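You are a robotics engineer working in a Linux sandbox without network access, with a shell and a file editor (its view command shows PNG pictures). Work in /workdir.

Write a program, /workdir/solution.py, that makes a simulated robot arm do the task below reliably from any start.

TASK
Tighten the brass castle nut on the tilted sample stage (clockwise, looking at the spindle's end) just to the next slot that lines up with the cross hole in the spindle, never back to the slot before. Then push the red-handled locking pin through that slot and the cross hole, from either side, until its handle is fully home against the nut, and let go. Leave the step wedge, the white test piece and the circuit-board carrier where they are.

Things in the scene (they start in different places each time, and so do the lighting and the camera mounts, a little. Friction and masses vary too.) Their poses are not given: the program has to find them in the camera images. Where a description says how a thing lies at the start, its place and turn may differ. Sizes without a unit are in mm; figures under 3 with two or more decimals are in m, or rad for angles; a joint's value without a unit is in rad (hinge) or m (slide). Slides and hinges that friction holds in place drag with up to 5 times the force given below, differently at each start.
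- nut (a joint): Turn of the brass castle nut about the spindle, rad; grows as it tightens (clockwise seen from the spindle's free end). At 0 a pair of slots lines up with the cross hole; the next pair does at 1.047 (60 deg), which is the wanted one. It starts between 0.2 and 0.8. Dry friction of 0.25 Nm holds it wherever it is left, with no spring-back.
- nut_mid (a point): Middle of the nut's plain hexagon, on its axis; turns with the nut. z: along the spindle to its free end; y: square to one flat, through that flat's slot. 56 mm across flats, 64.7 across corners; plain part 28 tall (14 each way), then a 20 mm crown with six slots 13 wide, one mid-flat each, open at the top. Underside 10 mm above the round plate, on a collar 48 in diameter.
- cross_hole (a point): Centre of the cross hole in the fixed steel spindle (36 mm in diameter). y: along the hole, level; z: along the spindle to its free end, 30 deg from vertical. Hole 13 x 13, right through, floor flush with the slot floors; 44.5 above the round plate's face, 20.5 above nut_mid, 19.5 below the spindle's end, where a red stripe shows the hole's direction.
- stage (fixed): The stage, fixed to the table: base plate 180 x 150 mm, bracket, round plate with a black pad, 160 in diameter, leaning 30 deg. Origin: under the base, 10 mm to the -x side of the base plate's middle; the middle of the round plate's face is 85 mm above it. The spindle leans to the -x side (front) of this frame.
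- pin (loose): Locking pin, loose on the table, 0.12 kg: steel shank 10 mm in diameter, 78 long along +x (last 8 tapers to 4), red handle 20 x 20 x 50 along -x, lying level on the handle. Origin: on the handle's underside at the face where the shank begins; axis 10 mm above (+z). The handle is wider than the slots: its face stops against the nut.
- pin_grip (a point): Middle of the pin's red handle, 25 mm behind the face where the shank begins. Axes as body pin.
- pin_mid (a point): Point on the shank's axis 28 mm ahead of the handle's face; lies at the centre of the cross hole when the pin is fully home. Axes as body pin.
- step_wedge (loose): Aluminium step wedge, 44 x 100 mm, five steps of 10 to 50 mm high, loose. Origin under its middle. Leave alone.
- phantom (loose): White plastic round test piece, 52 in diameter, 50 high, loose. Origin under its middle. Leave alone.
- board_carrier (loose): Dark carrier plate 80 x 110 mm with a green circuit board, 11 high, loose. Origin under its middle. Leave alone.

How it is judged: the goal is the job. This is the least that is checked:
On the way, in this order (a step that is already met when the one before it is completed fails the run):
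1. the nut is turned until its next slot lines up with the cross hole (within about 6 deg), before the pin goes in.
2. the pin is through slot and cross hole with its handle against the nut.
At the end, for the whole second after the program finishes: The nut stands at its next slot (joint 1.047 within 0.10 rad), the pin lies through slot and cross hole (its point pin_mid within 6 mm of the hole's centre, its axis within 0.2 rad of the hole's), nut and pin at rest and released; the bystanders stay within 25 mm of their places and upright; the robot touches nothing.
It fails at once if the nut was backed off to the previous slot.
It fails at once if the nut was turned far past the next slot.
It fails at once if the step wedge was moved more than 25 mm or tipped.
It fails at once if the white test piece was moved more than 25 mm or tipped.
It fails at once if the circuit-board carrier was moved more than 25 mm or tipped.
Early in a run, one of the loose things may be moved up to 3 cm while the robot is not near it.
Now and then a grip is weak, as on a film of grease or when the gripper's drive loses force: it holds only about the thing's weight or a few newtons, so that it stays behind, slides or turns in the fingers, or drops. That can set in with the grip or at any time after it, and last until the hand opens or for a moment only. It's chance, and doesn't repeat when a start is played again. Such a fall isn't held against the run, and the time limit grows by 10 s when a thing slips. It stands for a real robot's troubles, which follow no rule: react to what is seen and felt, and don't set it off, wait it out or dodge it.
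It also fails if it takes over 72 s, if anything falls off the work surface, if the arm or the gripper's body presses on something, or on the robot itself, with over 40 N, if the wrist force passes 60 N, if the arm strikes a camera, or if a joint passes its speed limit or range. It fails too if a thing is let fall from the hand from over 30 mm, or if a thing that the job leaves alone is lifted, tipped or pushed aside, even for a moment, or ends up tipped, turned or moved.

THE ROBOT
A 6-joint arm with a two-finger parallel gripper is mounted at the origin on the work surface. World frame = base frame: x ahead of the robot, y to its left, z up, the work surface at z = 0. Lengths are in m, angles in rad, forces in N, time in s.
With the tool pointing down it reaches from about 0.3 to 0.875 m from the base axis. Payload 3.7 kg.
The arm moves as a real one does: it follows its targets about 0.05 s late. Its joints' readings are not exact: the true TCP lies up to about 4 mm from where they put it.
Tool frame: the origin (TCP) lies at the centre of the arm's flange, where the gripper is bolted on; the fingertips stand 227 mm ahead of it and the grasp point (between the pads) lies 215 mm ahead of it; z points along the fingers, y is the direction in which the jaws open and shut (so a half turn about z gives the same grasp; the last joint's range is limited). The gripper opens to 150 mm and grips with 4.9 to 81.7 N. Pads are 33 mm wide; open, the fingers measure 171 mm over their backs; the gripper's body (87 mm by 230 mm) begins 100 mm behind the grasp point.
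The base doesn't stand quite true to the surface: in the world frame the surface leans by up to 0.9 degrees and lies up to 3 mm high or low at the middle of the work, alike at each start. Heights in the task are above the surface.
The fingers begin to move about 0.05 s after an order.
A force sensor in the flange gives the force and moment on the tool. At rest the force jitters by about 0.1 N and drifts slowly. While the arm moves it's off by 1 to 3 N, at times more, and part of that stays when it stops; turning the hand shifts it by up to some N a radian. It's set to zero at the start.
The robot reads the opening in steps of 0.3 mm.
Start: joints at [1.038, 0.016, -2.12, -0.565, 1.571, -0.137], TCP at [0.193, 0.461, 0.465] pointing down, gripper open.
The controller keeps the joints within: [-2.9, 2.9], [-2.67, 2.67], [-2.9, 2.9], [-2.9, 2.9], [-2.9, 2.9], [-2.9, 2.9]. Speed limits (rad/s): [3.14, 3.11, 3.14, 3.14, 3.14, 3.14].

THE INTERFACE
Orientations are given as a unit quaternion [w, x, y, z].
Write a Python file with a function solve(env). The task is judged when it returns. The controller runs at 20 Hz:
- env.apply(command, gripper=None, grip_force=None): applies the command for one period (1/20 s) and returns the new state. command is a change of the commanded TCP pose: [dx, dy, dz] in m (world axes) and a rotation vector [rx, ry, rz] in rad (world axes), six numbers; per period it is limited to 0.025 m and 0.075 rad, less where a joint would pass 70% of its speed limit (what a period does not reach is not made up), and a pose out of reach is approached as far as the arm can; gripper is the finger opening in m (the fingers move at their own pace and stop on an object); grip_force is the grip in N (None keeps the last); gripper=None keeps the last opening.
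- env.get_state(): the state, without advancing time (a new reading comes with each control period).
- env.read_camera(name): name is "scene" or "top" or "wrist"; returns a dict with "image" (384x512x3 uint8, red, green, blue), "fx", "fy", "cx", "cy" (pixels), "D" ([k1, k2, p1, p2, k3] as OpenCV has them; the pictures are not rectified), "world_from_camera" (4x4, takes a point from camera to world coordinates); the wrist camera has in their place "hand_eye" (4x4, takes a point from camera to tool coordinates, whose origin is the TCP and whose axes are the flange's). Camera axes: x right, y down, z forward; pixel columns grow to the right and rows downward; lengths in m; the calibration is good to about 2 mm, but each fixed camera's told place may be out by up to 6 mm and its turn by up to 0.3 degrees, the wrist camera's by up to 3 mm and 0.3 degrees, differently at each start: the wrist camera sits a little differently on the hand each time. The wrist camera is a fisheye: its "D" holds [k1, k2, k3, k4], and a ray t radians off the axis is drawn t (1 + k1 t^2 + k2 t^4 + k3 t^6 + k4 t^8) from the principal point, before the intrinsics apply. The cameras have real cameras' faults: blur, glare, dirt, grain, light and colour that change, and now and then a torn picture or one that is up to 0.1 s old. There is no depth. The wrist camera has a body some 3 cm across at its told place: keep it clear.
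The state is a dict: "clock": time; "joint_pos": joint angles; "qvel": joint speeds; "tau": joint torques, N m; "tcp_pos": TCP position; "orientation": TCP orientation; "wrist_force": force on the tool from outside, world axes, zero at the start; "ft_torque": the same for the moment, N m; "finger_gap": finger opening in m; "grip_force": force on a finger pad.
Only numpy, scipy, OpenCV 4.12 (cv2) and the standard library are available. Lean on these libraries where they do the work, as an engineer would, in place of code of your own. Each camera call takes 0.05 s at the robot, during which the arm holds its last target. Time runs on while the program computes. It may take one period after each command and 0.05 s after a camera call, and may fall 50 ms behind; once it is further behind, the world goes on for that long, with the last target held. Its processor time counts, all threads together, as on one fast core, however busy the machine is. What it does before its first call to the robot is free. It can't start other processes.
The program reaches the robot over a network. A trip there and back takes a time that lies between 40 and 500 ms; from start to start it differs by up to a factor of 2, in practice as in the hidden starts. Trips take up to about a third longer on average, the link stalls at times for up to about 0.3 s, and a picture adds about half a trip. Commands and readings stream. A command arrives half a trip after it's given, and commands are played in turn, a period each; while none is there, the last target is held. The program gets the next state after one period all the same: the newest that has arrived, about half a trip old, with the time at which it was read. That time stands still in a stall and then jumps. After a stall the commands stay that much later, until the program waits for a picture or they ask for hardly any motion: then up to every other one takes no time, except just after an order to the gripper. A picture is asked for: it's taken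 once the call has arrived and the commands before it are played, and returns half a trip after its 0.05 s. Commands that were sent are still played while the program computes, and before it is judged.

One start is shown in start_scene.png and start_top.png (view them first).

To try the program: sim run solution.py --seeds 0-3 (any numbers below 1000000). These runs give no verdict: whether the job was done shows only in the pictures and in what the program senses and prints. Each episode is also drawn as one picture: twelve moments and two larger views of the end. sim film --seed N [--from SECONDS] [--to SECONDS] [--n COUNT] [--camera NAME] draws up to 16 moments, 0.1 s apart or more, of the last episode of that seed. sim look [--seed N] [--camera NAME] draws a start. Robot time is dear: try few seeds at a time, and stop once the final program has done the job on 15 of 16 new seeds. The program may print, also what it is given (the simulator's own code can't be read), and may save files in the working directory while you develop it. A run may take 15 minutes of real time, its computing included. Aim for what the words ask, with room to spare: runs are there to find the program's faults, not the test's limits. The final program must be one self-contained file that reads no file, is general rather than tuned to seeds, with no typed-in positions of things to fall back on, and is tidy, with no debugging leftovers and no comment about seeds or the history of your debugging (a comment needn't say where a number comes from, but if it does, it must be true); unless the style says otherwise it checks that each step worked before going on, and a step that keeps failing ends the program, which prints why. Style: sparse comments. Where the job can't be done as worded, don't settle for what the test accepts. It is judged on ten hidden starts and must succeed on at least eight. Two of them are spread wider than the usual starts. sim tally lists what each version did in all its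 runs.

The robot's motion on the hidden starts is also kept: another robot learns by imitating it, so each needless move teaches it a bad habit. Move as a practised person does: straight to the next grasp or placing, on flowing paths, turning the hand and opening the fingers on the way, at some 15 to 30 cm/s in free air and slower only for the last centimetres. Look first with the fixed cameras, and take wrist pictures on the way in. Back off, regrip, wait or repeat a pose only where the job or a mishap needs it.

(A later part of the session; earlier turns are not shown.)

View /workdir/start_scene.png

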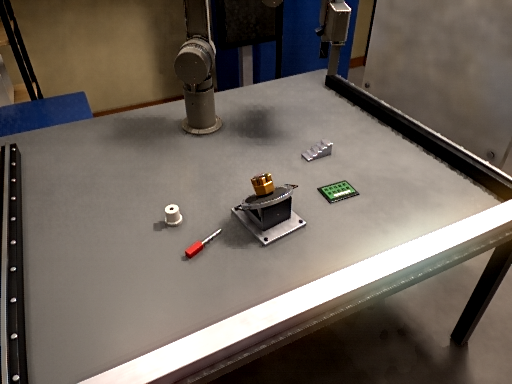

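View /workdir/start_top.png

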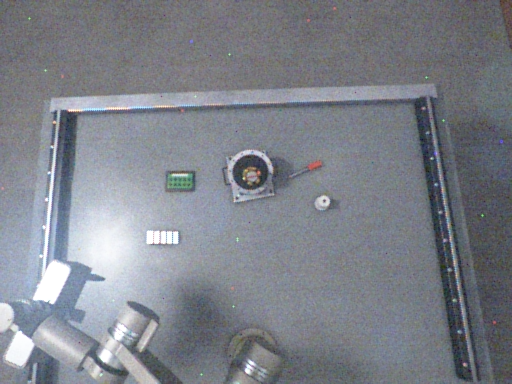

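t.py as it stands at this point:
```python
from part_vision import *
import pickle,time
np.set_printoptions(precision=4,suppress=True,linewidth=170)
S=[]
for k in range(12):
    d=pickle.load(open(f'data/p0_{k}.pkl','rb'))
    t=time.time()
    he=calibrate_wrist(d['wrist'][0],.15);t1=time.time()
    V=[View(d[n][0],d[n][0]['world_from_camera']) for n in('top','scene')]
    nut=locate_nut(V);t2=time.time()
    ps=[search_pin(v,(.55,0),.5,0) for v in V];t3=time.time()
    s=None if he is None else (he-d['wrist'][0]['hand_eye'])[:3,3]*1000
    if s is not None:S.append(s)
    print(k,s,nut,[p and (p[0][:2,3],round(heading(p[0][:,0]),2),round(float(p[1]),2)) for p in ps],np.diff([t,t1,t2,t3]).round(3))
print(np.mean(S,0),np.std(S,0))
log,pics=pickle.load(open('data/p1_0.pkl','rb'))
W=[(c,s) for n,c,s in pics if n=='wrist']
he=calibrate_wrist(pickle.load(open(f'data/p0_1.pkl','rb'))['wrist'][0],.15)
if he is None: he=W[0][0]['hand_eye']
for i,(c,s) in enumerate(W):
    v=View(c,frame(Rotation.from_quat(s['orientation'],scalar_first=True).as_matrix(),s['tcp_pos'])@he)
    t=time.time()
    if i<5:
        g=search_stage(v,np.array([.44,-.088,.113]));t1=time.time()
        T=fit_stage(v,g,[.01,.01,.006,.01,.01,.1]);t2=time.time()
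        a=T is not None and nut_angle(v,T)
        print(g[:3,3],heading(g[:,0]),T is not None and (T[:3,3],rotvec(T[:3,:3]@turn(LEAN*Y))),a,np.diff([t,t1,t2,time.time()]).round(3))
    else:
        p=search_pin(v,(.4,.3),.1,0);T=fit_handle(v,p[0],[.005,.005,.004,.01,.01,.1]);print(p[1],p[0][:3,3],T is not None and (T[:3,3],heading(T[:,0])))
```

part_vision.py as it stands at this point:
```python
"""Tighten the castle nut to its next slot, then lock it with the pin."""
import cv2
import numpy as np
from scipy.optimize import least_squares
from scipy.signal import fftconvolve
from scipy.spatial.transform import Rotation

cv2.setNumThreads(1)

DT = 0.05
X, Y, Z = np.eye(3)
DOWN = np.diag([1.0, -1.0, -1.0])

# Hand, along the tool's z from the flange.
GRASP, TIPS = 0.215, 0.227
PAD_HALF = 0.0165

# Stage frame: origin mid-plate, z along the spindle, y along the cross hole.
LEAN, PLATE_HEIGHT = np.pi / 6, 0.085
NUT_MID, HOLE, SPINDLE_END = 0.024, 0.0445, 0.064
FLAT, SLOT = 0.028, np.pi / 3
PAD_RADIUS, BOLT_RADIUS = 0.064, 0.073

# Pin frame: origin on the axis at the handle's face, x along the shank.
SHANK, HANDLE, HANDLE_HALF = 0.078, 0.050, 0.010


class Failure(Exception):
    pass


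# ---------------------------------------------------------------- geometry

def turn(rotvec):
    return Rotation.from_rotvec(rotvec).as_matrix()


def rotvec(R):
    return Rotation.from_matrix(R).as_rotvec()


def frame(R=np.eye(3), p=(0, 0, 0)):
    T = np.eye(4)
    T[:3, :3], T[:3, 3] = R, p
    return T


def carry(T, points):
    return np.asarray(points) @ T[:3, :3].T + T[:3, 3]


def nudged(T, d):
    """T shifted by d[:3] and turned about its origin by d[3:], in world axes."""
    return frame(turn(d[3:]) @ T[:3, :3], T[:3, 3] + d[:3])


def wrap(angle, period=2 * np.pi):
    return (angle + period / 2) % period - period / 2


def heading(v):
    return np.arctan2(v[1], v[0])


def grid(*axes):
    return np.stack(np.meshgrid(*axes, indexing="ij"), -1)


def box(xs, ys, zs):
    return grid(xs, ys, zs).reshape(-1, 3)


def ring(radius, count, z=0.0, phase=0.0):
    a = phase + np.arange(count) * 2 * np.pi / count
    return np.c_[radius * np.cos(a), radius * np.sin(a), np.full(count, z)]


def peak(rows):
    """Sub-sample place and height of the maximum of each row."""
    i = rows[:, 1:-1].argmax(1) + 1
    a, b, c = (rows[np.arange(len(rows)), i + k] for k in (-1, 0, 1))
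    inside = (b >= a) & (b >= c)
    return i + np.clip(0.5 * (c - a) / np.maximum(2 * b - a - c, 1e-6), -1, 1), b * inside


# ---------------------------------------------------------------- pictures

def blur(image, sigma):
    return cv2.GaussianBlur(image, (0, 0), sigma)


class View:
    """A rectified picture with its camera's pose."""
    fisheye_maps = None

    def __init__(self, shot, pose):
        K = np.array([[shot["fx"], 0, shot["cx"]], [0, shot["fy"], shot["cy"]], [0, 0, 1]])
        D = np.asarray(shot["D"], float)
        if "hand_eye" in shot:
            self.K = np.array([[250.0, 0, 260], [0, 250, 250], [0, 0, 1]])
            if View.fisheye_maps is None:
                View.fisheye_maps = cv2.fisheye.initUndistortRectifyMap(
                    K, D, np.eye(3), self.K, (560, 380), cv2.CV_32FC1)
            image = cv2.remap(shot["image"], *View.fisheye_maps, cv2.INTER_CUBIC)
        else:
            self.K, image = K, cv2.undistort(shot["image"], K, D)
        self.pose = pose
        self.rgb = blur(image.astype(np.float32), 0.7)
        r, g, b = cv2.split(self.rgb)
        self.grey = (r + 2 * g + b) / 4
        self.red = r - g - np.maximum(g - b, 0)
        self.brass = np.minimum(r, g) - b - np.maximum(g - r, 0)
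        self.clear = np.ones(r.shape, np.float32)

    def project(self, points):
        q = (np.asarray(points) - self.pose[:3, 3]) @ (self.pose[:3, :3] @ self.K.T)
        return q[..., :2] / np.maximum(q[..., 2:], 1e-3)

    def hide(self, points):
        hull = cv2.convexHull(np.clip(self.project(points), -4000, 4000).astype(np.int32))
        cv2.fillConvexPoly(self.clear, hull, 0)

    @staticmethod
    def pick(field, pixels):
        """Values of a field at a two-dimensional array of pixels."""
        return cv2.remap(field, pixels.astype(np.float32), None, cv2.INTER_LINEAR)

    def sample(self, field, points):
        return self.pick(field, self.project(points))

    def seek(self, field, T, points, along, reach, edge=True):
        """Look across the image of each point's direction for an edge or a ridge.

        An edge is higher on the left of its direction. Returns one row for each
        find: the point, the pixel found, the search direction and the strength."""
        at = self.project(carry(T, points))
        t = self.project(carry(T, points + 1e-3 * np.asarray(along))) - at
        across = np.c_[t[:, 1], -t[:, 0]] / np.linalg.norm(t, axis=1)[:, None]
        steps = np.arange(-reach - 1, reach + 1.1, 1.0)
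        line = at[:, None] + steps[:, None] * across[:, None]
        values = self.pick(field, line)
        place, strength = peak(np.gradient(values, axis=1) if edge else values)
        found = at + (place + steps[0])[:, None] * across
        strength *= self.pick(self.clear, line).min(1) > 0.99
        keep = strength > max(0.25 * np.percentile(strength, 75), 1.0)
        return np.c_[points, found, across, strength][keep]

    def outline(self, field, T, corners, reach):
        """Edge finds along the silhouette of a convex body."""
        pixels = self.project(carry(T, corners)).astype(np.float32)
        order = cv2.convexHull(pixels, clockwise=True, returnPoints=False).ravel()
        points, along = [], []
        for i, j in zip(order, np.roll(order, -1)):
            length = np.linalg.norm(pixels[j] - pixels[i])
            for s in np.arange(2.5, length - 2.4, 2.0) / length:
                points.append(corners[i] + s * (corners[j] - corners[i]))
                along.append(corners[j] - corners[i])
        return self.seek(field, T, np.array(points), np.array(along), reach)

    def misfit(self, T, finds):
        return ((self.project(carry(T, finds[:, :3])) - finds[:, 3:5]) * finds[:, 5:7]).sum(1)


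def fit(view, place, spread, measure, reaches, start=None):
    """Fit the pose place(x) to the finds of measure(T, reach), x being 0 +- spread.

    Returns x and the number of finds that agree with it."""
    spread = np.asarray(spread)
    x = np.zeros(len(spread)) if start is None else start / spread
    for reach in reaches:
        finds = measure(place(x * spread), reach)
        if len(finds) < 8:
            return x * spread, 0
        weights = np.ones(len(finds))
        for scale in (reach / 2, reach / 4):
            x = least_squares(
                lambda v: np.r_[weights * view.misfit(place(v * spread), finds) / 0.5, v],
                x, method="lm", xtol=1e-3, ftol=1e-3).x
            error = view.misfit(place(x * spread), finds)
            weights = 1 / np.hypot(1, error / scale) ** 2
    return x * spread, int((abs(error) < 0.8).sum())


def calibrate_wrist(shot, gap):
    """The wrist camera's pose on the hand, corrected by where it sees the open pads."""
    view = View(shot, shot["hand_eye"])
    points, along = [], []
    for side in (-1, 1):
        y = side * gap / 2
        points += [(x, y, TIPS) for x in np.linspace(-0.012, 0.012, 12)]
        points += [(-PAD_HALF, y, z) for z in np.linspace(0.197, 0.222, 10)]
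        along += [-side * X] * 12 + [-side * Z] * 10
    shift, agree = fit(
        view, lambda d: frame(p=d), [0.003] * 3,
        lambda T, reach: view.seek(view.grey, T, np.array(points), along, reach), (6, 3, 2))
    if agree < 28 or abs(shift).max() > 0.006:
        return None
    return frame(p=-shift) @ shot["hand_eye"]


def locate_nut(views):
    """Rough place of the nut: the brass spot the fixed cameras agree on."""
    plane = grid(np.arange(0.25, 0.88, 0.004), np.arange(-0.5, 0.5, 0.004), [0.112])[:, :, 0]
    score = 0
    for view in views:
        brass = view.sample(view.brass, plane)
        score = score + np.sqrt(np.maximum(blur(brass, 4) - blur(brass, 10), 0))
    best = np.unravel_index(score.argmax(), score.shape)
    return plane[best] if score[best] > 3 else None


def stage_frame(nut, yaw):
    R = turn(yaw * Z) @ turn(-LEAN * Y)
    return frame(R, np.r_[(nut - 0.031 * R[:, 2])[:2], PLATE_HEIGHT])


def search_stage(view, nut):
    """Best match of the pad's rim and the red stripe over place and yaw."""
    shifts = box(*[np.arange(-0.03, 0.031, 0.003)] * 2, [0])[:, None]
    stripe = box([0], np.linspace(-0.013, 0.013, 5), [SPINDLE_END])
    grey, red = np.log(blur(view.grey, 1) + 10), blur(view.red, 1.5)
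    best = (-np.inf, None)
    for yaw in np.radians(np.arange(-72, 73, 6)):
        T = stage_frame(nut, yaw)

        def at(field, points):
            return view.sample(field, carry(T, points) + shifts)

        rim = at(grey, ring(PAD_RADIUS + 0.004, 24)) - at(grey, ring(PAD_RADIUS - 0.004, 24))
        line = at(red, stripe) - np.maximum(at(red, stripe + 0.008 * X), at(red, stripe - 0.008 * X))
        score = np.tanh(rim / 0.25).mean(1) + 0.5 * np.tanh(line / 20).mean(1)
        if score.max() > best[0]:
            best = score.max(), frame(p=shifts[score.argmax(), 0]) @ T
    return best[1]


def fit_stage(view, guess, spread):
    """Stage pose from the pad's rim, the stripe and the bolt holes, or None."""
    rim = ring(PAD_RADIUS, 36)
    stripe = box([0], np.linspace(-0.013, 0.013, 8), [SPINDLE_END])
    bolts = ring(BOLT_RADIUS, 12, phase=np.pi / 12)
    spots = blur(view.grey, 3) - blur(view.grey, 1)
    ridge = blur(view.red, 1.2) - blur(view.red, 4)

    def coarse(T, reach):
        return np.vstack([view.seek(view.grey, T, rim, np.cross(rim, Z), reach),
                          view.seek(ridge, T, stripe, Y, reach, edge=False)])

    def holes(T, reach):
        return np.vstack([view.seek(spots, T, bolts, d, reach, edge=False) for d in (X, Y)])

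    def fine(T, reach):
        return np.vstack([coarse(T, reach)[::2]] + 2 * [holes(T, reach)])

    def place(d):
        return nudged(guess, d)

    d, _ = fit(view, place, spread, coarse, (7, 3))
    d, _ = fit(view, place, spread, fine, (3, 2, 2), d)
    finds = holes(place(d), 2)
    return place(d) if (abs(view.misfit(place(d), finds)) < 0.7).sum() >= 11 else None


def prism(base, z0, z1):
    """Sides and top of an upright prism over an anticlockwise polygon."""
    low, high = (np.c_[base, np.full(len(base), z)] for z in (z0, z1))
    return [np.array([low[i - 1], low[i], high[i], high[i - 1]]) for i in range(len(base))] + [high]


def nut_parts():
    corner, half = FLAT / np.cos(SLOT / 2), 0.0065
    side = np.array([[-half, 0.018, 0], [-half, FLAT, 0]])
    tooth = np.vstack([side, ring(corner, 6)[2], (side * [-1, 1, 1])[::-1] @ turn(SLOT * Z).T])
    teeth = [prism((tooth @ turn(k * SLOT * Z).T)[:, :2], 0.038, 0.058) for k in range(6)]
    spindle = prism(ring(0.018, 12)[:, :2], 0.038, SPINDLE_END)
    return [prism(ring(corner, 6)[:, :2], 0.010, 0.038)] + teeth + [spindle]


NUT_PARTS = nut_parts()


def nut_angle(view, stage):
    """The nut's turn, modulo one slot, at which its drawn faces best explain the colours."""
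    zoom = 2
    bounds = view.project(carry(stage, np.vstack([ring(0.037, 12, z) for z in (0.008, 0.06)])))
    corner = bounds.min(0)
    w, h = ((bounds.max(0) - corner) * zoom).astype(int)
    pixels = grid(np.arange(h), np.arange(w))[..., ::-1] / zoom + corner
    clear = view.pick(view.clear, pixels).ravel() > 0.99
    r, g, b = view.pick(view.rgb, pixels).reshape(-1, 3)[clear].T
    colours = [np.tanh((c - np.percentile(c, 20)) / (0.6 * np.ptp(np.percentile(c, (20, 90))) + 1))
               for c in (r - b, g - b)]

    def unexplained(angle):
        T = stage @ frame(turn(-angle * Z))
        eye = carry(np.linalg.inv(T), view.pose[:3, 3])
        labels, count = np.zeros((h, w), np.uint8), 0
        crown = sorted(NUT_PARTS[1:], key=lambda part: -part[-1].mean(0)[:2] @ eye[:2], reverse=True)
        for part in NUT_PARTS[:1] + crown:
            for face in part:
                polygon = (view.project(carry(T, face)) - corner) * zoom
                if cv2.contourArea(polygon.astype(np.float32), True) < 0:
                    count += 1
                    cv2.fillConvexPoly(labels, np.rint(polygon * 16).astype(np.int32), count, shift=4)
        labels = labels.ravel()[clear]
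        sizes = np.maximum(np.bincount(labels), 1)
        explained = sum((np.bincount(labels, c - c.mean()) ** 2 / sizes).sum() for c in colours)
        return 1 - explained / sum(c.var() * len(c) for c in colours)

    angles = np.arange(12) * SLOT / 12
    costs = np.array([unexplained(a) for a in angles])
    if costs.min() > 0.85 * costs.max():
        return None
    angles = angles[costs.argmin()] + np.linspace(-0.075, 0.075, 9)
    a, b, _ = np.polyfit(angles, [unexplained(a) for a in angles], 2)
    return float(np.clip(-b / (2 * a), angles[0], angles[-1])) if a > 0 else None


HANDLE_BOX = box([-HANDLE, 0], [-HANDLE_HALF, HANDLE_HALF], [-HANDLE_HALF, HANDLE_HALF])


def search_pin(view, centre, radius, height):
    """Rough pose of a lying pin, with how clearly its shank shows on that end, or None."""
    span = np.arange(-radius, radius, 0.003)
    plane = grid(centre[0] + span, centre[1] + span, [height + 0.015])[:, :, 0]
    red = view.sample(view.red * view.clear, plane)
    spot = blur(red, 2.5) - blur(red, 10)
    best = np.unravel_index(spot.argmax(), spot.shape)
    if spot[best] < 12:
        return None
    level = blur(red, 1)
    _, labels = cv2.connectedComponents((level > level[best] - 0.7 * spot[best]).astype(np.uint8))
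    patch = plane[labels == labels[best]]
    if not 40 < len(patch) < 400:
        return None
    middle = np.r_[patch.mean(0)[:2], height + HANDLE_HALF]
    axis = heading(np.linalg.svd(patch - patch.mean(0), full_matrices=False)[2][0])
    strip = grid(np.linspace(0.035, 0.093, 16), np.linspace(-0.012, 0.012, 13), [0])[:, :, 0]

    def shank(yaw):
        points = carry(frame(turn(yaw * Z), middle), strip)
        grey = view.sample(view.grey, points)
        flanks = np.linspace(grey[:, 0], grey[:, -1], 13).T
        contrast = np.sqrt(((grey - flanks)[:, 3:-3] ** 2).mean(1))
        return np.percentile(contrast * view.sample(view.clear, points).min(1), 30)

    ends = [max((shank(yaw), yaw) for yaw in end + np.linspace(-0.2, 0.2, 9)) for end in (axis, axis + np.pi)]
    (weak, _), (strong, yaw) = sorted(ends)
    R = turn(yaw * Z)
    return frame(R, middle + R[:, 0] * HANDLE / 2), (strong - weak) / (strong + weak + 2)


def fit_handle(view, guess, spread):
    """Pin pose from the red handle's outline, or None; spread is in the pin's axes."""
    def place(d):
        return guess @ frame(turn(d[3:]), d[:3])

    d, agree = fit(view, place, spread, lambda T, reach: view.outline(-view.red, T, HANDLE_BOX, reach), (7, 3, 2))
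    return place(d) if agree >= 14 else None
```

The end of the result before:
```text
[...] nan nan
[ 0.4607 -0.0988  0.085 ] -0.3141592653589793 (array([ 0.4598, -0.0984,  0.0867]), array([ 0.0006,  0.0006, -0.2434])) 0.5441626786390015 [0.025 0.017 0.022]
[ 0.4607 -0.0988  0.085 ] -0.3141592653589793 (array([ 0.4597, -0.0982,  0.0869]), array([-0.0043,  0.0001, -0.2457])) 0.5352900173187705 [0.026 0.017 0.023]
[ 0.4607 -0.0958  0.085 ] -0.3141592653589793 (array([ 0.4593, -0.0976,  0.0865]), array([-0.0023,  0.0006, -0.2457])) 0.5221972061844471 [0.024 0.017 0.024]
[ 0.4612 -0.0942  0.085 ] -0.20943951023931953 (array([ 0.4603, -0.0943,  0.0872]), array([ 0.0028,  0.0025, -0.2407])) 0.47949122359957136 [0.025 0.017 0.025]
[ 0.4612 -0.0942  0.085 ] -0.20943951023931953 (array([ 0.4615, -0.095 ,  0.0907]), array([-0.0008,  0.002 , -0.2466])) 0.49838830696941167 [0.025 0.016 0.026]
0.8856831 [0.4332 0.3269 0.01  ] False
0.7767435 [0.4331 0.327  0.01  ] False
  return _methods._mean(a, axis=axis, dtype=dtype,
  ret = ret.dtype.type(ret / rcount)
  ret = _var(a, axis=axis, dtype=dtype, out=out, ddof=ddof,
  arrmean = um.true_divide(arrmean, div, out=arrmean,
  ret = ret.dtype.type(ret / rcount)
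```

```bash
cd /workdir; sed -i 's/view.outline(-view.red/view.outline(view.red/; s/along += \[-side \* X\] \* 12 + \[-side \* Z\] \* 10/along += [side * X] * 12 + [side * Z] * 10/' part_vision.py; OPENBLAS_NUM_THREADS=1 python3 t.py 2>&1 | cut -c1-150
cat > t2.py <<'E'
from part_vision import *
import pickle
ims=[]
for k in range(6):
    c=pickle.load(open(f'data/p0_{k}.pkl','rb'))['wrist'][0]
    he=calibrate_wrist(c,.15); v=View(c,c['hand_eye'] if he is None else he)
    im=cv2.resize(v.rgb.clip(0,255).astype(np.uint8),None,fx=5,fy=5,interpolation=cv2.INTER_CUBIC)
    for y in(-.075,.075):
        u=(v.project([(-.0165,y,.18),(.0165,y,.18),(.0165,y,.227),(-.0165,y,.227)])+.5)*5-.5
        cv2.polylines(im,[u.round().astype(np.int32)],True,(0,255,0))
        u=(v.project([(.0165,y*.0855/.075,.11),(.0165,y*.0855/.075,.227)])+.5)*5-.5
        cv2.polylines(im,[u.round().astype(np.int32)],True,(255,0,0))
    ims.append(np.hstack([im[1250:1750,550:1050],im[1250:1750,1750:2250]]))
cv2.imwrite('pics/a.png',np.vstack([np.hstack(ims[i:i+2]) for i in range(0,6,2)])[...,::-1])
E
python3 t2.py
```

View /workdir/pics/a.png

```text
0 [-1.0466 -0.4328  3.8322] [ 0.526 -0.02   0.112] [(array([ 0.5415, -0.2271]), np.float64(-2.81), 0.8), (array([ 0.5219, -0.228 ]), np.float64(-2.64)
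1 [-0.3668 -0.426   3.1529] [ 0.454 -0.088  0.112] [(array([0.4272, 0.3148]), np.float64(0.28), 0.84), (array([0.4219, 0.3171]), np.float64(0.32), 0.8
2 [-1.6039  2.1701  3.8535] [0.574 0.056 0.112] [(array([ 0.4496, -0.1758]), np.float64(0.21), 0.78), (array([ 0.4514, -0.1792]), np.float64(0.45), 0.
3 [-2.7309  0.2578  4.4515] [ 0.586 -0.08   0.112] [(array([ 0.3933, -0.2884]), np.float64(0.71), 0.7), (array([ 0.3918, -0.2891]), np.float64(0.48), 
4 [-3.5556  0.1505  0.9788] [0.598 0.032 0.112] [(array([0.5654, 0.2225]), np.float64(1.07), 0.45), (array([0.5655, 0.2254]), np.float64(0.89), 0.29)]
5 [-4.5889 -0.3393  2.2418] [ 0.638 -0.072  0.112] [(array([ 0.5076, -0.1865]), np.float64(-0.12), 0.88), (array([ 0.5008, -0.1883]), np.float64(-0.12
6 [-2.6308 -0.6669  5.7972] [0.546 0.076 0.112] [(array([0.4439, 0.2654]), np.float64(1.98), 0.9), (array([0.4516, 0.2649]), np.float64(1.88), 0.18)] 
7 [-1.9155  1.0257  4.2721] [ 0.586 -0.008  0.112] [(array([ 0.4551, -0.2491]), np.float64(2.61), 0.83), (array([ 0.4648, -0.248 ]), np.float64(2.65),
8 [-2.5039  0.853   3.926 ] [0.61  0.124 0.112] [(array([ 0.5219, -0.2494]), np.float64(-0.57), 0.93), (array([ 0.5103, -0.2429]), np.float64(-0.65), 
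9 [-2.6341 -1.1357  4.1162] [ 0.49  -0.052  0.112] [(array([ 0.6214, -0.2475]), np.float64(-0.23), 0.75), (array([ 0.6066, -0.2397]), np.float64(-0.07
10 [-1.3523  2.1636  2.0562] [ 0.642 -0.112  0.112] [(array([ 0.4056, -0.2652]), np.float64(2.17), 0.74), (array([ 0.4019, -0.2629]), np.float64(2.39)
11 [-0.3831 -0.8848  2.6794] [ 0.518 -0.048  0.112] [(array([ 0.6595, -0.1941]), np.float64(0.82), 0.65), (array([ 0.6634, -0.2032]), np.float64(0.55)
[-2.1094  0.2279  3.4465] [1.2021 1.066  1.2369]
[ 0.4607 -0.0988  0.085 ] -0.3141592653589793 (array([ 0.461 , -0.098 ,  0.0838]), array([ 0.0006,  0.0006, -0.2435])) 0.5435309643400049 [0.027 0.018
[ 0.4607 -0.0988  0.085 ] -0.3141592653589793 (array([ 0.4609, -0.0977,  0.084 ]), array([-0.0044,  0.0001, -0.2458])) 0.5351151904821813 [0.025 0.018
[ 0.4612 -0.0972  0.085 ] -0.20943951023931953 (array([ 0.4605, -0.0971,  0.0836]), array([-0.0019,  0.0005, -0.2455])) 0.5230095120367568 [0.026 0.01
[ 0.4612 -0.0942  0.085 ] -0.20943951023931953 (array([ 0.4622, -0.0939,  0.0848]), array([ 0.0025,  0.0025, -0.2407])) 0.479444200441587 [0.026 0.02 
[ 0.4612 -0.0942  0.085 ] -0.20943951023931953 (array([ 0.4621, -0.0945,  0.0876]), array([-0.0008,  0.002 , -0.2466])) 0.49834723562902744 [0.025 0.0
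0.8855986 [0.4342 0.3271 0.01  ] (array([ 0.4317,  0.3293, -0.0014]), np.float64(0.41735449111326434))
0.7764214 [0.434  0.3275 0.01  ] (array([ 0.4294,  0.3301, -0.0076]), np.float64(0.415885647408223))
```

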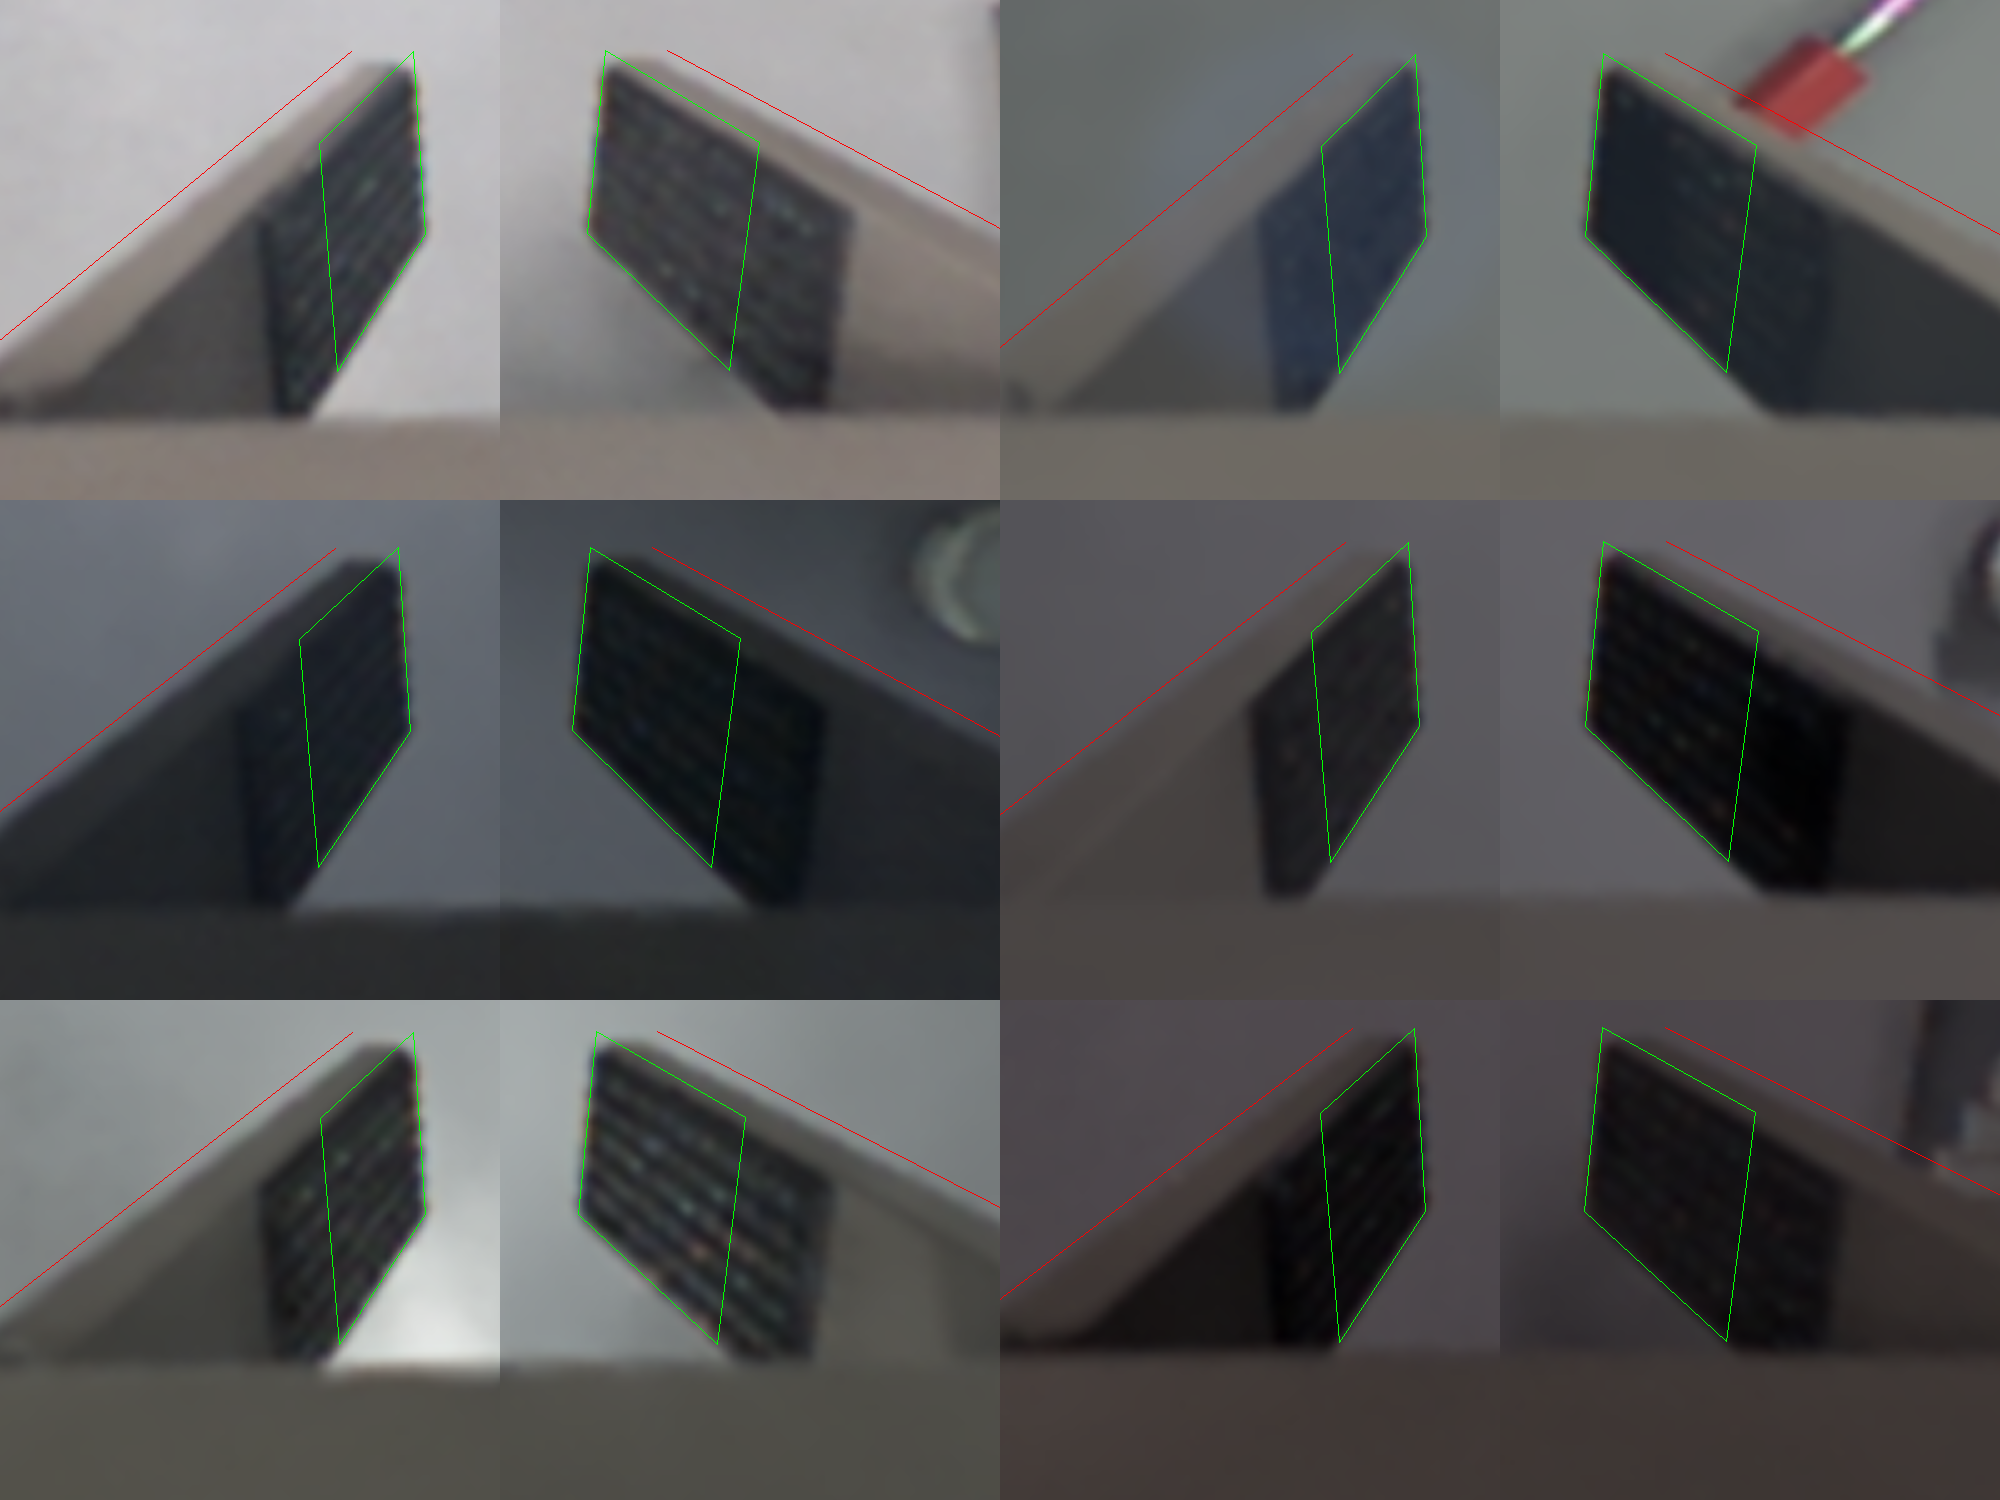

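```bash
cd /workdir; python3 - <<'E'
s=open('part_vision.py').read()
s=s.replace("y = side * gap / 2\n","y = side * (gap / 2 + 0.0013)\n").replace("[(-PAD_HALF, y, z) for z","[(-0.0159, y, z) for z")
open('part_vision.py','w').write(s)
E
OPENBLAS_NUM_THREADS=1 python3 t.py 2>&1 | cut -c1-60 | head -13
cat > part_task.py <<'E'


# ---------------------------------------------------------------- arm

def joints(hand):
    """Elbow angle, last joint's angle and the wrist's distance from the base axis."""
    R, z = hand[:3, :3], hand[:3, 2]
    wrist = hand[:3, 3] - (GRASP + 0.0499) * z
    base = turn((heading(wrist) - np.arcsin(min(0.0682 / np.hypot(*wrist[:2]), 1))) * Z)
    z = z @ base
    pitch = turn(np.arctan2(-z[2], z[0]) * Y)
    reach, _, rise = wrist @ base - 0.2126 * pitch[:, 2] - 0.2746 * Z
    elbow = np.arccos(np.clip((reach ** 2 + rise ** 2 - 0.4156 ** 2 - 0.3268 ** 2) / (2 * 0.4156 * 0.3268), -1, 1))
    _, s, c = R[:, 0] @ base @ pitch @ turn(np.arcsin(z[1]) * Z)
    return elbow, np.arctan2(-s, c), reach


def reachable(hand):
    elbow, last, reach = joints(hand)
    return 0.3 < elbow < 2.75 and abs(last) < 2.84 and reach > 0.08


def to_vector(hand):
    """Place, tilt and yaw; the yaw is unwrapped as the last joint has to turn."""
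    tilt = Rotation.align_vectors(hand[:3, 2], -Z)[0]
    yaw = heading(tilt.inv().apply(hand[:3, 0]))
    natural = heading(hand[:3, 3]) - joints(hand)[1]
    return np.r_[hand[:3, 3], tilt.as_rotvec()[:2], natural + wrap(yaw - natural)]


def to_pose(v):
    return frame(turn([v[3], v[4], 0]) @ turn(v[5] * Z) @ DOWN, v[:3])


def between(a, b, count):
    return [to_pose(v) for v in np.linspace(to_vector(a), to_vector(b), count)]


def backed(hand, distance):
    return hand @ frame(p=-distance * Z)


def raised(hand, distance):
    return frame(p=distance * Z) @ hand


def finger_box(gap, side, margin=0.0):
    return box([-PAD_HALF - margin, PAD_HALF + margin],
               side * np.array([gap / 2 - margin, gap / 2 + 0.0105 + margin]), [-0.1, TIPS - GRASP + margin])


BODY = box(np.linspace(-0.0435, 0.0435, 5), np.linspace(-0.115, 0.115, 13), [-0.1, -0.13])
CARRIED = box(np.linspace(-0.03, 0.1, 9), [0], [0.005])


def hand_points(gap):
    fingers = box([-PAD_HALF, PAD_HALF], [-gap / 2 - 0.0105, gap / 2 + 0.0105], np.linspace(-0.08, 0.012, 5))
    return np.vstack([BODY, fingers])


def clearance(stage, points):
    """Least distance from the points to the stage with its nut."""
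    def to_box(p, middle, half):
        return np.linalg.norm(np.maximum(abs(p - middle) - half, 0), axis=1)

    p = carry(np.linalg.inv(stage), points)
    upright = p @ turn(-LEAN * Y).T
    radial = np.c_[np.hypot(p[:, 0], p[:, 1]), np.zeros(len(p)), p[:, 2]]
    return np.min([to_box(radial, [0, 0, -0.006], [0.08, 0, 0.006]),
                   to_box(radial, [0, 0, 0.03], [0.033, 0, 0.034]),
                   to_box(p, [0, 0, -0.006], [0.034, 0.1, 0.005]),
                   to_box(upright, [0.01, 0, -0.079], [0.09, 0.075, 0.006]),
                   to_box(upright, [0.015, 0, -0.055], [0.055, 0.05, 0.03])])


FAST, STEADY, SLOW = 0.28, 0.15, 0.05
TURN_RATE = 1.3


class Robot:
    """The arm, commanded by the pose of its grasp point."""

    def __init__(self, env):
        self.env = env
        self.state = env.get_state()
        self.target = self.hand
        self.fresh = True
        self.order = {}
        self.bias = np.zeros(3)
        self.hand_eye = None

    @property
    def hand(self):
        R = Rotation.from_quat(self.state["orientation"], scalar_first=True).as_matrix()
        return frame(R, self.state["tcp_pos"] + GRASP * R[:, 2])

    @property
    def gap(self):
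        return self.state["finger_gap"]

    @property
    def force(self):
        return self.state["wrist_force"] - self.bias

    def tare(self):
        self.bias = np.array(self.state["wrist_force"])

    def jaws(self, gap, force=None):
        """The order goes out with the next step."""
        self.order = {"gripper": gap, "grip_force": force}

    def step(self, target=None):
        target = self.target if target is None else target
        new, old = backed(target, GRASP), backed(self.target, GRASP)
        state = self.env.apply(np.r_[new[:3, 3] - old[:3, 3], rotvec(new[:3, :3] @ old[:3, :3].T)], **self.order)
        self.fresh = state["clock"] > self.state["clock"]
        self.state, self.target, self.order = state, target, {}

    def move(self, *legs, stop=None):
        """Flow through (pose, speed) legs. Returns False if stop() or a knock cut it short."""
        knots, times = [to_vector(self.target)], [0.0]
        for pose, speed in legs:
            knots.append(to_vector(pose))
            d = knots[-1] - knots[-2]
            flange = backed(pose, GRASP)[:3, 3] - backed(to_pose(knots[-2]), GRASP)[:3, 3]
            times.append(times[-1] + max(np.linalg.norm(d[:3]) / speed, np.linalg.norm(flange) / 0.33,
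                                         np.linalg.norm(d[3:]) / TURN_RATE, 1e-3))
        window = np.hanning(12 if times[-1] > 0.3 else 7)[1:-1]
        clock = np.arange(2 - len(window), np.ceil(times[-1] / DT) + len(window)) * DT
        path = [np.convolve(np.interp(clock, times, k), window / window.sum(), "valid") for k in np.transpose(knots)]
        self.tare()
        for v in np.transpose(path):
            self.step(to_pose(v))
            if np.linalg.norm(self.force) > 20 or (stop and stop()):
                return False
        return True

    def give(self, dead, gain=0.0006):
        """The small shift that eases the force on the hand."""
        force = self.force
        size = np.linalg.norm(force)
        return self.fresh * gain * DT * force * np.clip(size - dead, 0, 25) / max(size, 1e-6)

    def close(self, force, width):
        """Close the jaws, letting the hand centre itself on the thing."""
        self.tare()
        self.jaws(0.0, force)
        gaps = []
        for _ in range(40):
            self.step(frame(p=self.give(3.0)) @ self.target)
            if self.fresh:
                gaps.append(self.gap)
            if len(gaps) > 3 and gaps[-3] - gaps[-1] < 0.0005 and self.gap < min(width + 0.01, gaps[0] - 0.002):
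                break

    def open(self, gap, clear):
        """Open towards gap and wait until the jaws are past clear."""
        self.jaws(gap, 40)
        for _ in range(40):
            self.step()
            if self.gap > clear:
                return
        raise Failure("the jaws do not open")

    def shoot(self, name):
        shot = self.env.read_camera(name)
        self.state = self.env.get_state()
        return shot

    def fixed_views(self):
        shots = [self.shoot(name) for name in ("top", "scene")]
        return [View(shot, np.array(shot["world_from_camera"])) for shot in shots]

    def look(self):
        """A wrist view from rest, with the hand itself masked."""
        self.step()
        self.step()
        shot = self.shoot("wrist")
        self.step()
        hand = self.hand
        view = View(shot, backed(hand, GRASP) @ self.hand_eye)
        for side in (-1, 1):
            view.hide(carry(hand, finger_box(self.gap, side, 0.001)))
        view.hide(carry(hand, box([-0.1, 0.001], [-0.3, 0.3], [-0.09])))
        return view


def retry(attempt, complaint, tries=3):
    for _ in range(tries):
        result = attempt()
        if result is not None:
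            return result
    raise Failure(complaint)


# ---------------------------------------------------------------- the job

NUT_LOOK, PIN_LOOK = 0.085, 0.075
GRIP_BEHIND = 0.022
STANDOFF = 0.018


class Job:
    def __init__(self, env):
        self.robot = Robot(env)
        self.stage = self.pin = self.held = None

    def run(self):
        self.survey()
        self.tighten()
        self.lock()

    def survey(self):
        robot = self.robot

        def find():
            views = robot.fixed_views()
            nut = locate_nut(views)
            pins = [pin for pin in (search_pin(view, (0.55, 0), 0.5, 0) for view in views) if pin]
            return (nut, max(pins, key=lambda pin: pin[1])[0]) if nut is not None and pins else None

        self.nut, self.pin = retry(find, "the fixed cameras do not show the nut and the pin")
        robot.hand_eye = retry(lambda: calibrate_wrist(robot.shoot("wrist"), robot.gap),
                               "the wrist camera does not show the finger pads")
        self.stage = stage_frame(self.nut, 0.0)

    def route(self, start, goal, points, speed=FAST):
        """Legs from start to goal, arching only as far as the stage requires."""
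        for lift in np.arange(0, 0.13, 0.02):
            poses = between(start, goal, 13)
            poses = [raised(pose, lift * np.sin(np.pi * i / 12) ** 0.7) for i, pose in enumerate(poses[:-1])]
            if all(clearance(self.stage, carry(pose, points)) > 0.017 for pose in poses[1:]):
                break
        return [(pose, speed) for pose in poses[1:] + [goal]]

    def go(self, *legs):
        if not self.robot.move(*legs):
            raise Failure("the hand ran into something")

    # -- nut

    def nut_grasp(self, angle, pitch):
        R = turn((SLOT - angle) * Z) @ turn(pitch * Y) @ DOWN
        return self.stage @ frame(R, (NUT_MID + 0.004) * Z)

    def nut_pitch(self, angle):
        """How far the hand must tip from the spindle's line for the elbow to stay in range."""
        for pitch in np.radians(np.arange(0, 46, 5)):
            poses = [self.nut_grasp(a, pitch) for a in (angle, (angle + SLOT) / 2, SLOT)]
            if all(reachable(backed(pose, d)) for pose in poses for d in (0, NUT_LOOK)):
                return pitch
        raise Failure("the nut is out of reach")

    def see_nut(self, near, search=False):
        """Update the stage's pose and return the nut's angle, the one closest to near."""
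        def attempt():
            view = self.robot.look()
            if search:
                stage = fit_stage(view, search_stage(view, self.nut), [0.01, 0.01, 0.006, 0.01, 0.01, 0.1])
            else:
                stage = fit_stage(view, self.stage, [0.004] * 3 + [0.005, 0.005, 0.01])
            angle = None if stage is None else nut_angle(view, stage)
            if angle is None:
                return None
            self.stage = stage
            return near + wrap(angle - near, SLOT)

        return retry(attempt, "the wrist camera does not show the nut")

    def tighten(self):
        robot = self.robot
        robot.jaws(0.11)
        self.go((backed(self.nut_grasp(0.65, self.nut_pitch(0.65)), NUT_LOOK + 0.02), FAST))
        angle = self.see_nut(0.5, search=True)
        for _ in range(4):
            pitch = self.nut_pitch(angle)
            grasp = self.nut_grasp(angle, pitch)
            robot.jaws(0.076)
            self.go((backed(grasp, 0.055), STEADY), (backed(grasp, 0.012), STEADY), (grasp, SLOW))
            reached = self.turn_nut(angle, pitch)
            robot.open(0.11, 0.064)
            self.go((backed(robot.target, NUT_LOOK), STEADY))
            angle = self.see_nut(reached - 0.2 * (reached < SLOT))
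            if abs(angle - SLOT) < 0.05:
                return
            print(f"the nut is {SLOT - angle:.2f} rad short of the slot: taking it again")
        raise Failure("the nut does not come to the next slot")

    def turn_nut(self, start, pitch):
        """Grip the flats and turn; returns how far the hand got before any slip."""
        robot = self.robot
        robot.close(20, 2 * FLAT)
        robot.jaws(0.0, 80)
        shift = robot.target[:3, 3] - self.nut_grasp(start, pitch)[:3, 3]
        steps = int((0.5 + abs(SLOT - start) / 0.7) / DT)
        for angle in start + (SLOT - start) * np.r_[0, 0.5 - 0.5 * np.cos(np.linspace(0, np.pi, steps)), 1, 1, 1]:
            shift = shift + robot.give(4.0)
            robot.step(frame(p=shift) @ self.nut_grasp(angle, pitch))
            if (robot.gap > 2 * FLAT + 0.004 and angle != start) or np.linalg.norm(robot.force) > 40:
                return angle
        return SLOT

    # -- pin

    def table_height(self):
        return self.stage[2, 3] - PLATE_HEIGHT

    def pin_grasp(self):
        """Hand pose on the handle, shank on the camera's side, and the opening it needs."""
        place = carry(self.pin, -GRIP_BEHIND * X) + 0.005 * Z
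        yaw = heading(self.pin[:3, 0])
        options = box([0, -0.1, 0.1, -0.2, 0.2, -0.3, 0.3], [0, -0.25, 0.25, -0.5, 0.5], np.arange(-0.36, 0.37, 0.06))
        best = (-np.inf, None, None)
        for roll, pitch, skew in options[np.argsort(abs(options) @ [2, 1, 3], kind="stable")]:
            hand = frame(turn((yaw + skew) * Z) @ turn(roll * X) @ turn(pitch * Y) @ DOWN,
                         place + (0.015 * abs(pitch) + 0.02 * abs(roll)) * Z)
            gap = 0.038 + 0.04 * abs(skew)
            room = clearance(self.stage, np.vstack([carry(raised(hand, h), hand_points(gap)) for h in (0, 0.03)]))
            if room > best[0] and reachable(hand) and reachable(raised(hand, PIN_LOOK)):
                best = room, hand, gap
                if room > 0.012:
                    break
        if best[0] < 0.004:
            raise Failure("the pin lies where the hand cannot take it")
        return best[1:]

    def see_pin(self):
        view = self.robot.look()
        found = search_pin(view, carry(self.pin, -HANDLE / 2 * X), 0.09, self.table_height())
        if found is None:
            return None
        pin, sure = found
        if sure < 0.3 and pin[:3, 0] @ self.pin[:3, 0] < 0:
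            pin = pin @ frame(turn(np.pi * Z), -HANDLE * X)
        return fit_handle(view, pin, [0.005, 0.005, 1e-4, 1e-3, 1e-3, 0.1])

    def pick(self):
        robot = self.robot
        grasp, gap = self.pin_grasp()
        robot.jaws(gap + 0.012)
        self.go(*self.route(robot.target, raised(grasp, PIN_LOOK), hand_points(0.07)))
        self.pin = retry(self.see_pin, "the wrist camera does not show the pin")
        grasp, gap = self.pin_grasp()
        robot.jaws(gap)
        self.go((raised(grasp, 0.05), STEADY), (raised(grasp, 0.012), STEADY), (grasp, SLOW))
        robot.look()
        robot.close(40, 2 * HANDLE_HALF)
        robot.look()
        self.held = np.linalg.inv(robot.hand) @ self.pin

    def pin_line(self, side, out):
        """Hand pose with the held pin on the hole's line, out metres short of home."""
        x = -side * self.stage[:3, 1]
        y = np.cross(Z, x) / np.linalg.norm(np.cross(Z, x))
        pin = frame(np.c_[x, y, np.cross(x, y)], carry(self.stage, [0, side * (FLAT + out), HOLE]))
        held = frame(DOWN, self.held[:3, 3] * [1, 0, 1])
        return pin @ np.linalg.inv(held)

    def lock(self):
        robot = self.robot
        self.pick()
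        side = np.sign(carry(np.linalg.inv(self.stage), self.pin[:3, 3])[1])
        lifted = raised(robot.target, 0.085)
        self.go((lifted, 0.2), *self.route(lifted, self.pin_line(side, SHANK + STANDOFF), np.vstack([hand_points(0.02), CARRIED])))
        view = robot.look()
        view.hide(carry(robot.hand @ self.held, box([0, SHANK + 0.003], [-0.007, 0.007], [0])))
        self.stage = fit_stage(view, self.stage, [0.004] * 3 + [0.005, 0.005, 0.01])
        self.go((self.pin_line(side, SHANK + 0.005), SLOW))
        robot.tare()
        out, shift = SHANK + 0.005, np.zeros(3)
        axis = -side * self.stage[:3, 1]
        for _ in range(200):
            resist = -robot.force @ axis
            if resist > 10 or out < -0.006:
                break
            out -= DT * (0.012 if out < 0.006 else 0.025) * np.clip(1.3 - resist / 8, 0.2, 1)
            give = robot.give(2.0)
            shift += give - axis * (give @ axis)
            robot.step(frame(p=shift) @ self.pin_line(side, out))
        print("out", out, "shift", shift)
        robot.look()
        robot.open(0.04, 0.028)
        self.go((raised(robot.target, 0.06), STEADY))
        robot.look()


def solve(env):
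    try:
        Job(env).run()
    except Failure as failure:
        print("stopped:", failure)
E
cat > part_dev.py <<'E'


import pickle as _pk, os as _os, time as _time, traceback as _tb
_solve = solve
_LOG = dict(steps=[], pics=[], notes=[])
def _trace(owner, name):
    f = owner[name] if isinstance(owner, dict) else getattr(owner, name)
    def g(*a, **k):
        t0 = _LOG['steps'][-1][0]['clock'] if _LOG['steps'] else 0
        r = f(*a, **k)
        _LOG['notes'].append((name, t0, len(_LOG['pics']) - 1, len(_LOG['steps']), r if name != 'look' else r.pose))
        return r
    owner.__setitem__(name, g) if isinstance(owner, dict) else setattr(owner, name, g)
for _n in ('fit_stage', 'nut_angle', 'fit_handle', 'calibrate_wrist', 'locate_nut', 'fit_held'):
    if _n in globals(): _trace(globals(), _n)
for _n in ('look', 'close', 'open', 'move'): _trace(Robot, _n)
for _n in ('turn_nut', 'nut_pitch', 'pin_grasp', 'push', 'see_held', 'see_home'):
    if hasattr(Job, _n): _trace(Job, _n)
_st = Robot.step
def _step(self, target=None):
    o = dict(self.order); _st(self, target); _LOG['steps'].append((self.state, self.target, o))
Robot.step = _step
class _Env:
    def __init__(s, e): s.e = e
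    def get_state(s): return s.e.get_state()
    def apply(s, *a, **k): return s.e.apply(*a, **k)
    def read_camera(s, n):
        c = s.e.read_camera(n); _LOG['pics'].append((n, c, s.e.get_state())); return c
def solve(env):
    name = '/workdir/data/r_%d_%d.pkl' % (_time.time(), _os.getpid())
    try:
        _solve(_Env(env))
    except Exception:
        print(_tb.format_exc()[-600:])
    finally:
        _pk.dump(_LOG, open(name, 'wb'))
        print(name)
E
cat > build.sh <<'E'
cat part_vision.py part_task.py > solution.py; cat solution.py part_dev.py > dev.py
E
sh build.sh
cat > t3.py <<'E'
from solution import *
import pickle
log,pics=pickle.load(open('data/p1_0.pkl','rb'))
class E:
    def __init__(s,st): s.st=st
    def get_state(s): return s.st
for s,_,_ in log[::30]:
    h=Robot(E(s)).hand; print(np.round(joints(h),3),s['joint_pos'][[2,5]].round(3),abs(to_pose(to_vector(h))-h).max()<1e-9)
j=Job(E(log[0][0]))
for x in(.4,.44,.48,.52,.56,.6,.7):
    o=[]
    for y in (-.15,0,.15):
      for yaw in(-.5,0,.5):
        j.stage=stage_frame(np.array([x,y,.11]),yaw)
        try:o.append(int(round(np.degrees(j.nut_pitch(.2)))))
        except Failure:o.append(None)
    j.stage=stage_frame(np.array([x,-.1,.11]),0)
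    g=backed(j.nut_grasp(.65,j.nut_pitch(.65)),.105)
    J=np.array([joints(p) for p in between(j.robot.target,g,20)])
    print(x,o,J[:,0].max().round(2),J[:,2].min().round(3))
E
python3 t3.py
```

```text
0 [ 1.0396 -0.7498  0.2799] [ 0.526 -0.02   0.112] [(array([
1 [ 1.7532 -0.7386 -0.3829] [ 0.454 -0.088  0.112] [(array([
2 [0.4954 1.8977 0.2811] [0.574 0.056 0.112] [(array([ 0.449
3 [-0.6499 -0.05    0.9543] [ 0.586 -0.08   0.112] [(array([
4 [-1.512  -0.1584 -2.602 ] [0.598 0.032 0.112] [(array([0.5
5 [-2.5287 -0.6545 -1.2793] [ 0.638 -0.072  0.112] [(array([
6 [-0.5529 -0.9903  2.2822] [0.546 0.076 0.112] [(array([0.4
7 [0.152  0.7338 0.6776] [ 0.586 -0.008  0.112] [(array([ 0.
8 [-0.4297  0.5593  0.3894] [0.61  0.124 0.112] [(array([ 0.
9 [-0.554  -1.464   0.5845] [ 0.49  -0.052  0.112] [(array([
10 [ 0.7431  1.8902 -1.4996] [ 0.642 -0.112  0.112] [(array(
11 [ 1.7279 -1.2042 -0.9054] [ 0.518 -0.048  0.112] [(array(
[-0.0263 -0.0774 -0.1017] [1.2197 1.0836 1.2492]
[ 2.119 -0.137  0.283] [-2.12  -0.137] True
[ 2.773 -0.176  0.055] [-2.773 -0.176] True
[ 2.895 -0.558  0.056] [-2.896 -0.558] True
[ 2.896 -0.471  0.118] [-2.896 -0.471] True
[2.896 0.687 0.118] [-2.896  0.687] True
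[2.629 1.306 0.17 ] [-2.629  1.306] True
[2.395 1.109 0.222] [-2.395  1.109] True
[2.235 0.469 0.28 ] [-2.235  0.469] True
0.4 [25, 35, None, 25, 35, None, 15, 20, 30] 2.61 0.109
0.44 [15, 25, 0, 15, 25, 35, 0, 10, 20] 2.63 0.114
0.48 [5, 10, 0, 5, 15, 20, 0, 5, 10] 2.74 0.101
0.52 [0, 0, 0, 0, 5, 0, 0, 0, 0] 2.85 0.092
0.56 [0, 0, 0, 0, 0, 0, 0, 0, 0] 2.77 0.116
0.6 [0, 0, 0, 0, 0, 0, 0, 0, 0] 2.69 0.138
0.7 [0, 0, 0, 0, 0, 0, 0, 0, 0] 2.54 0.183
```

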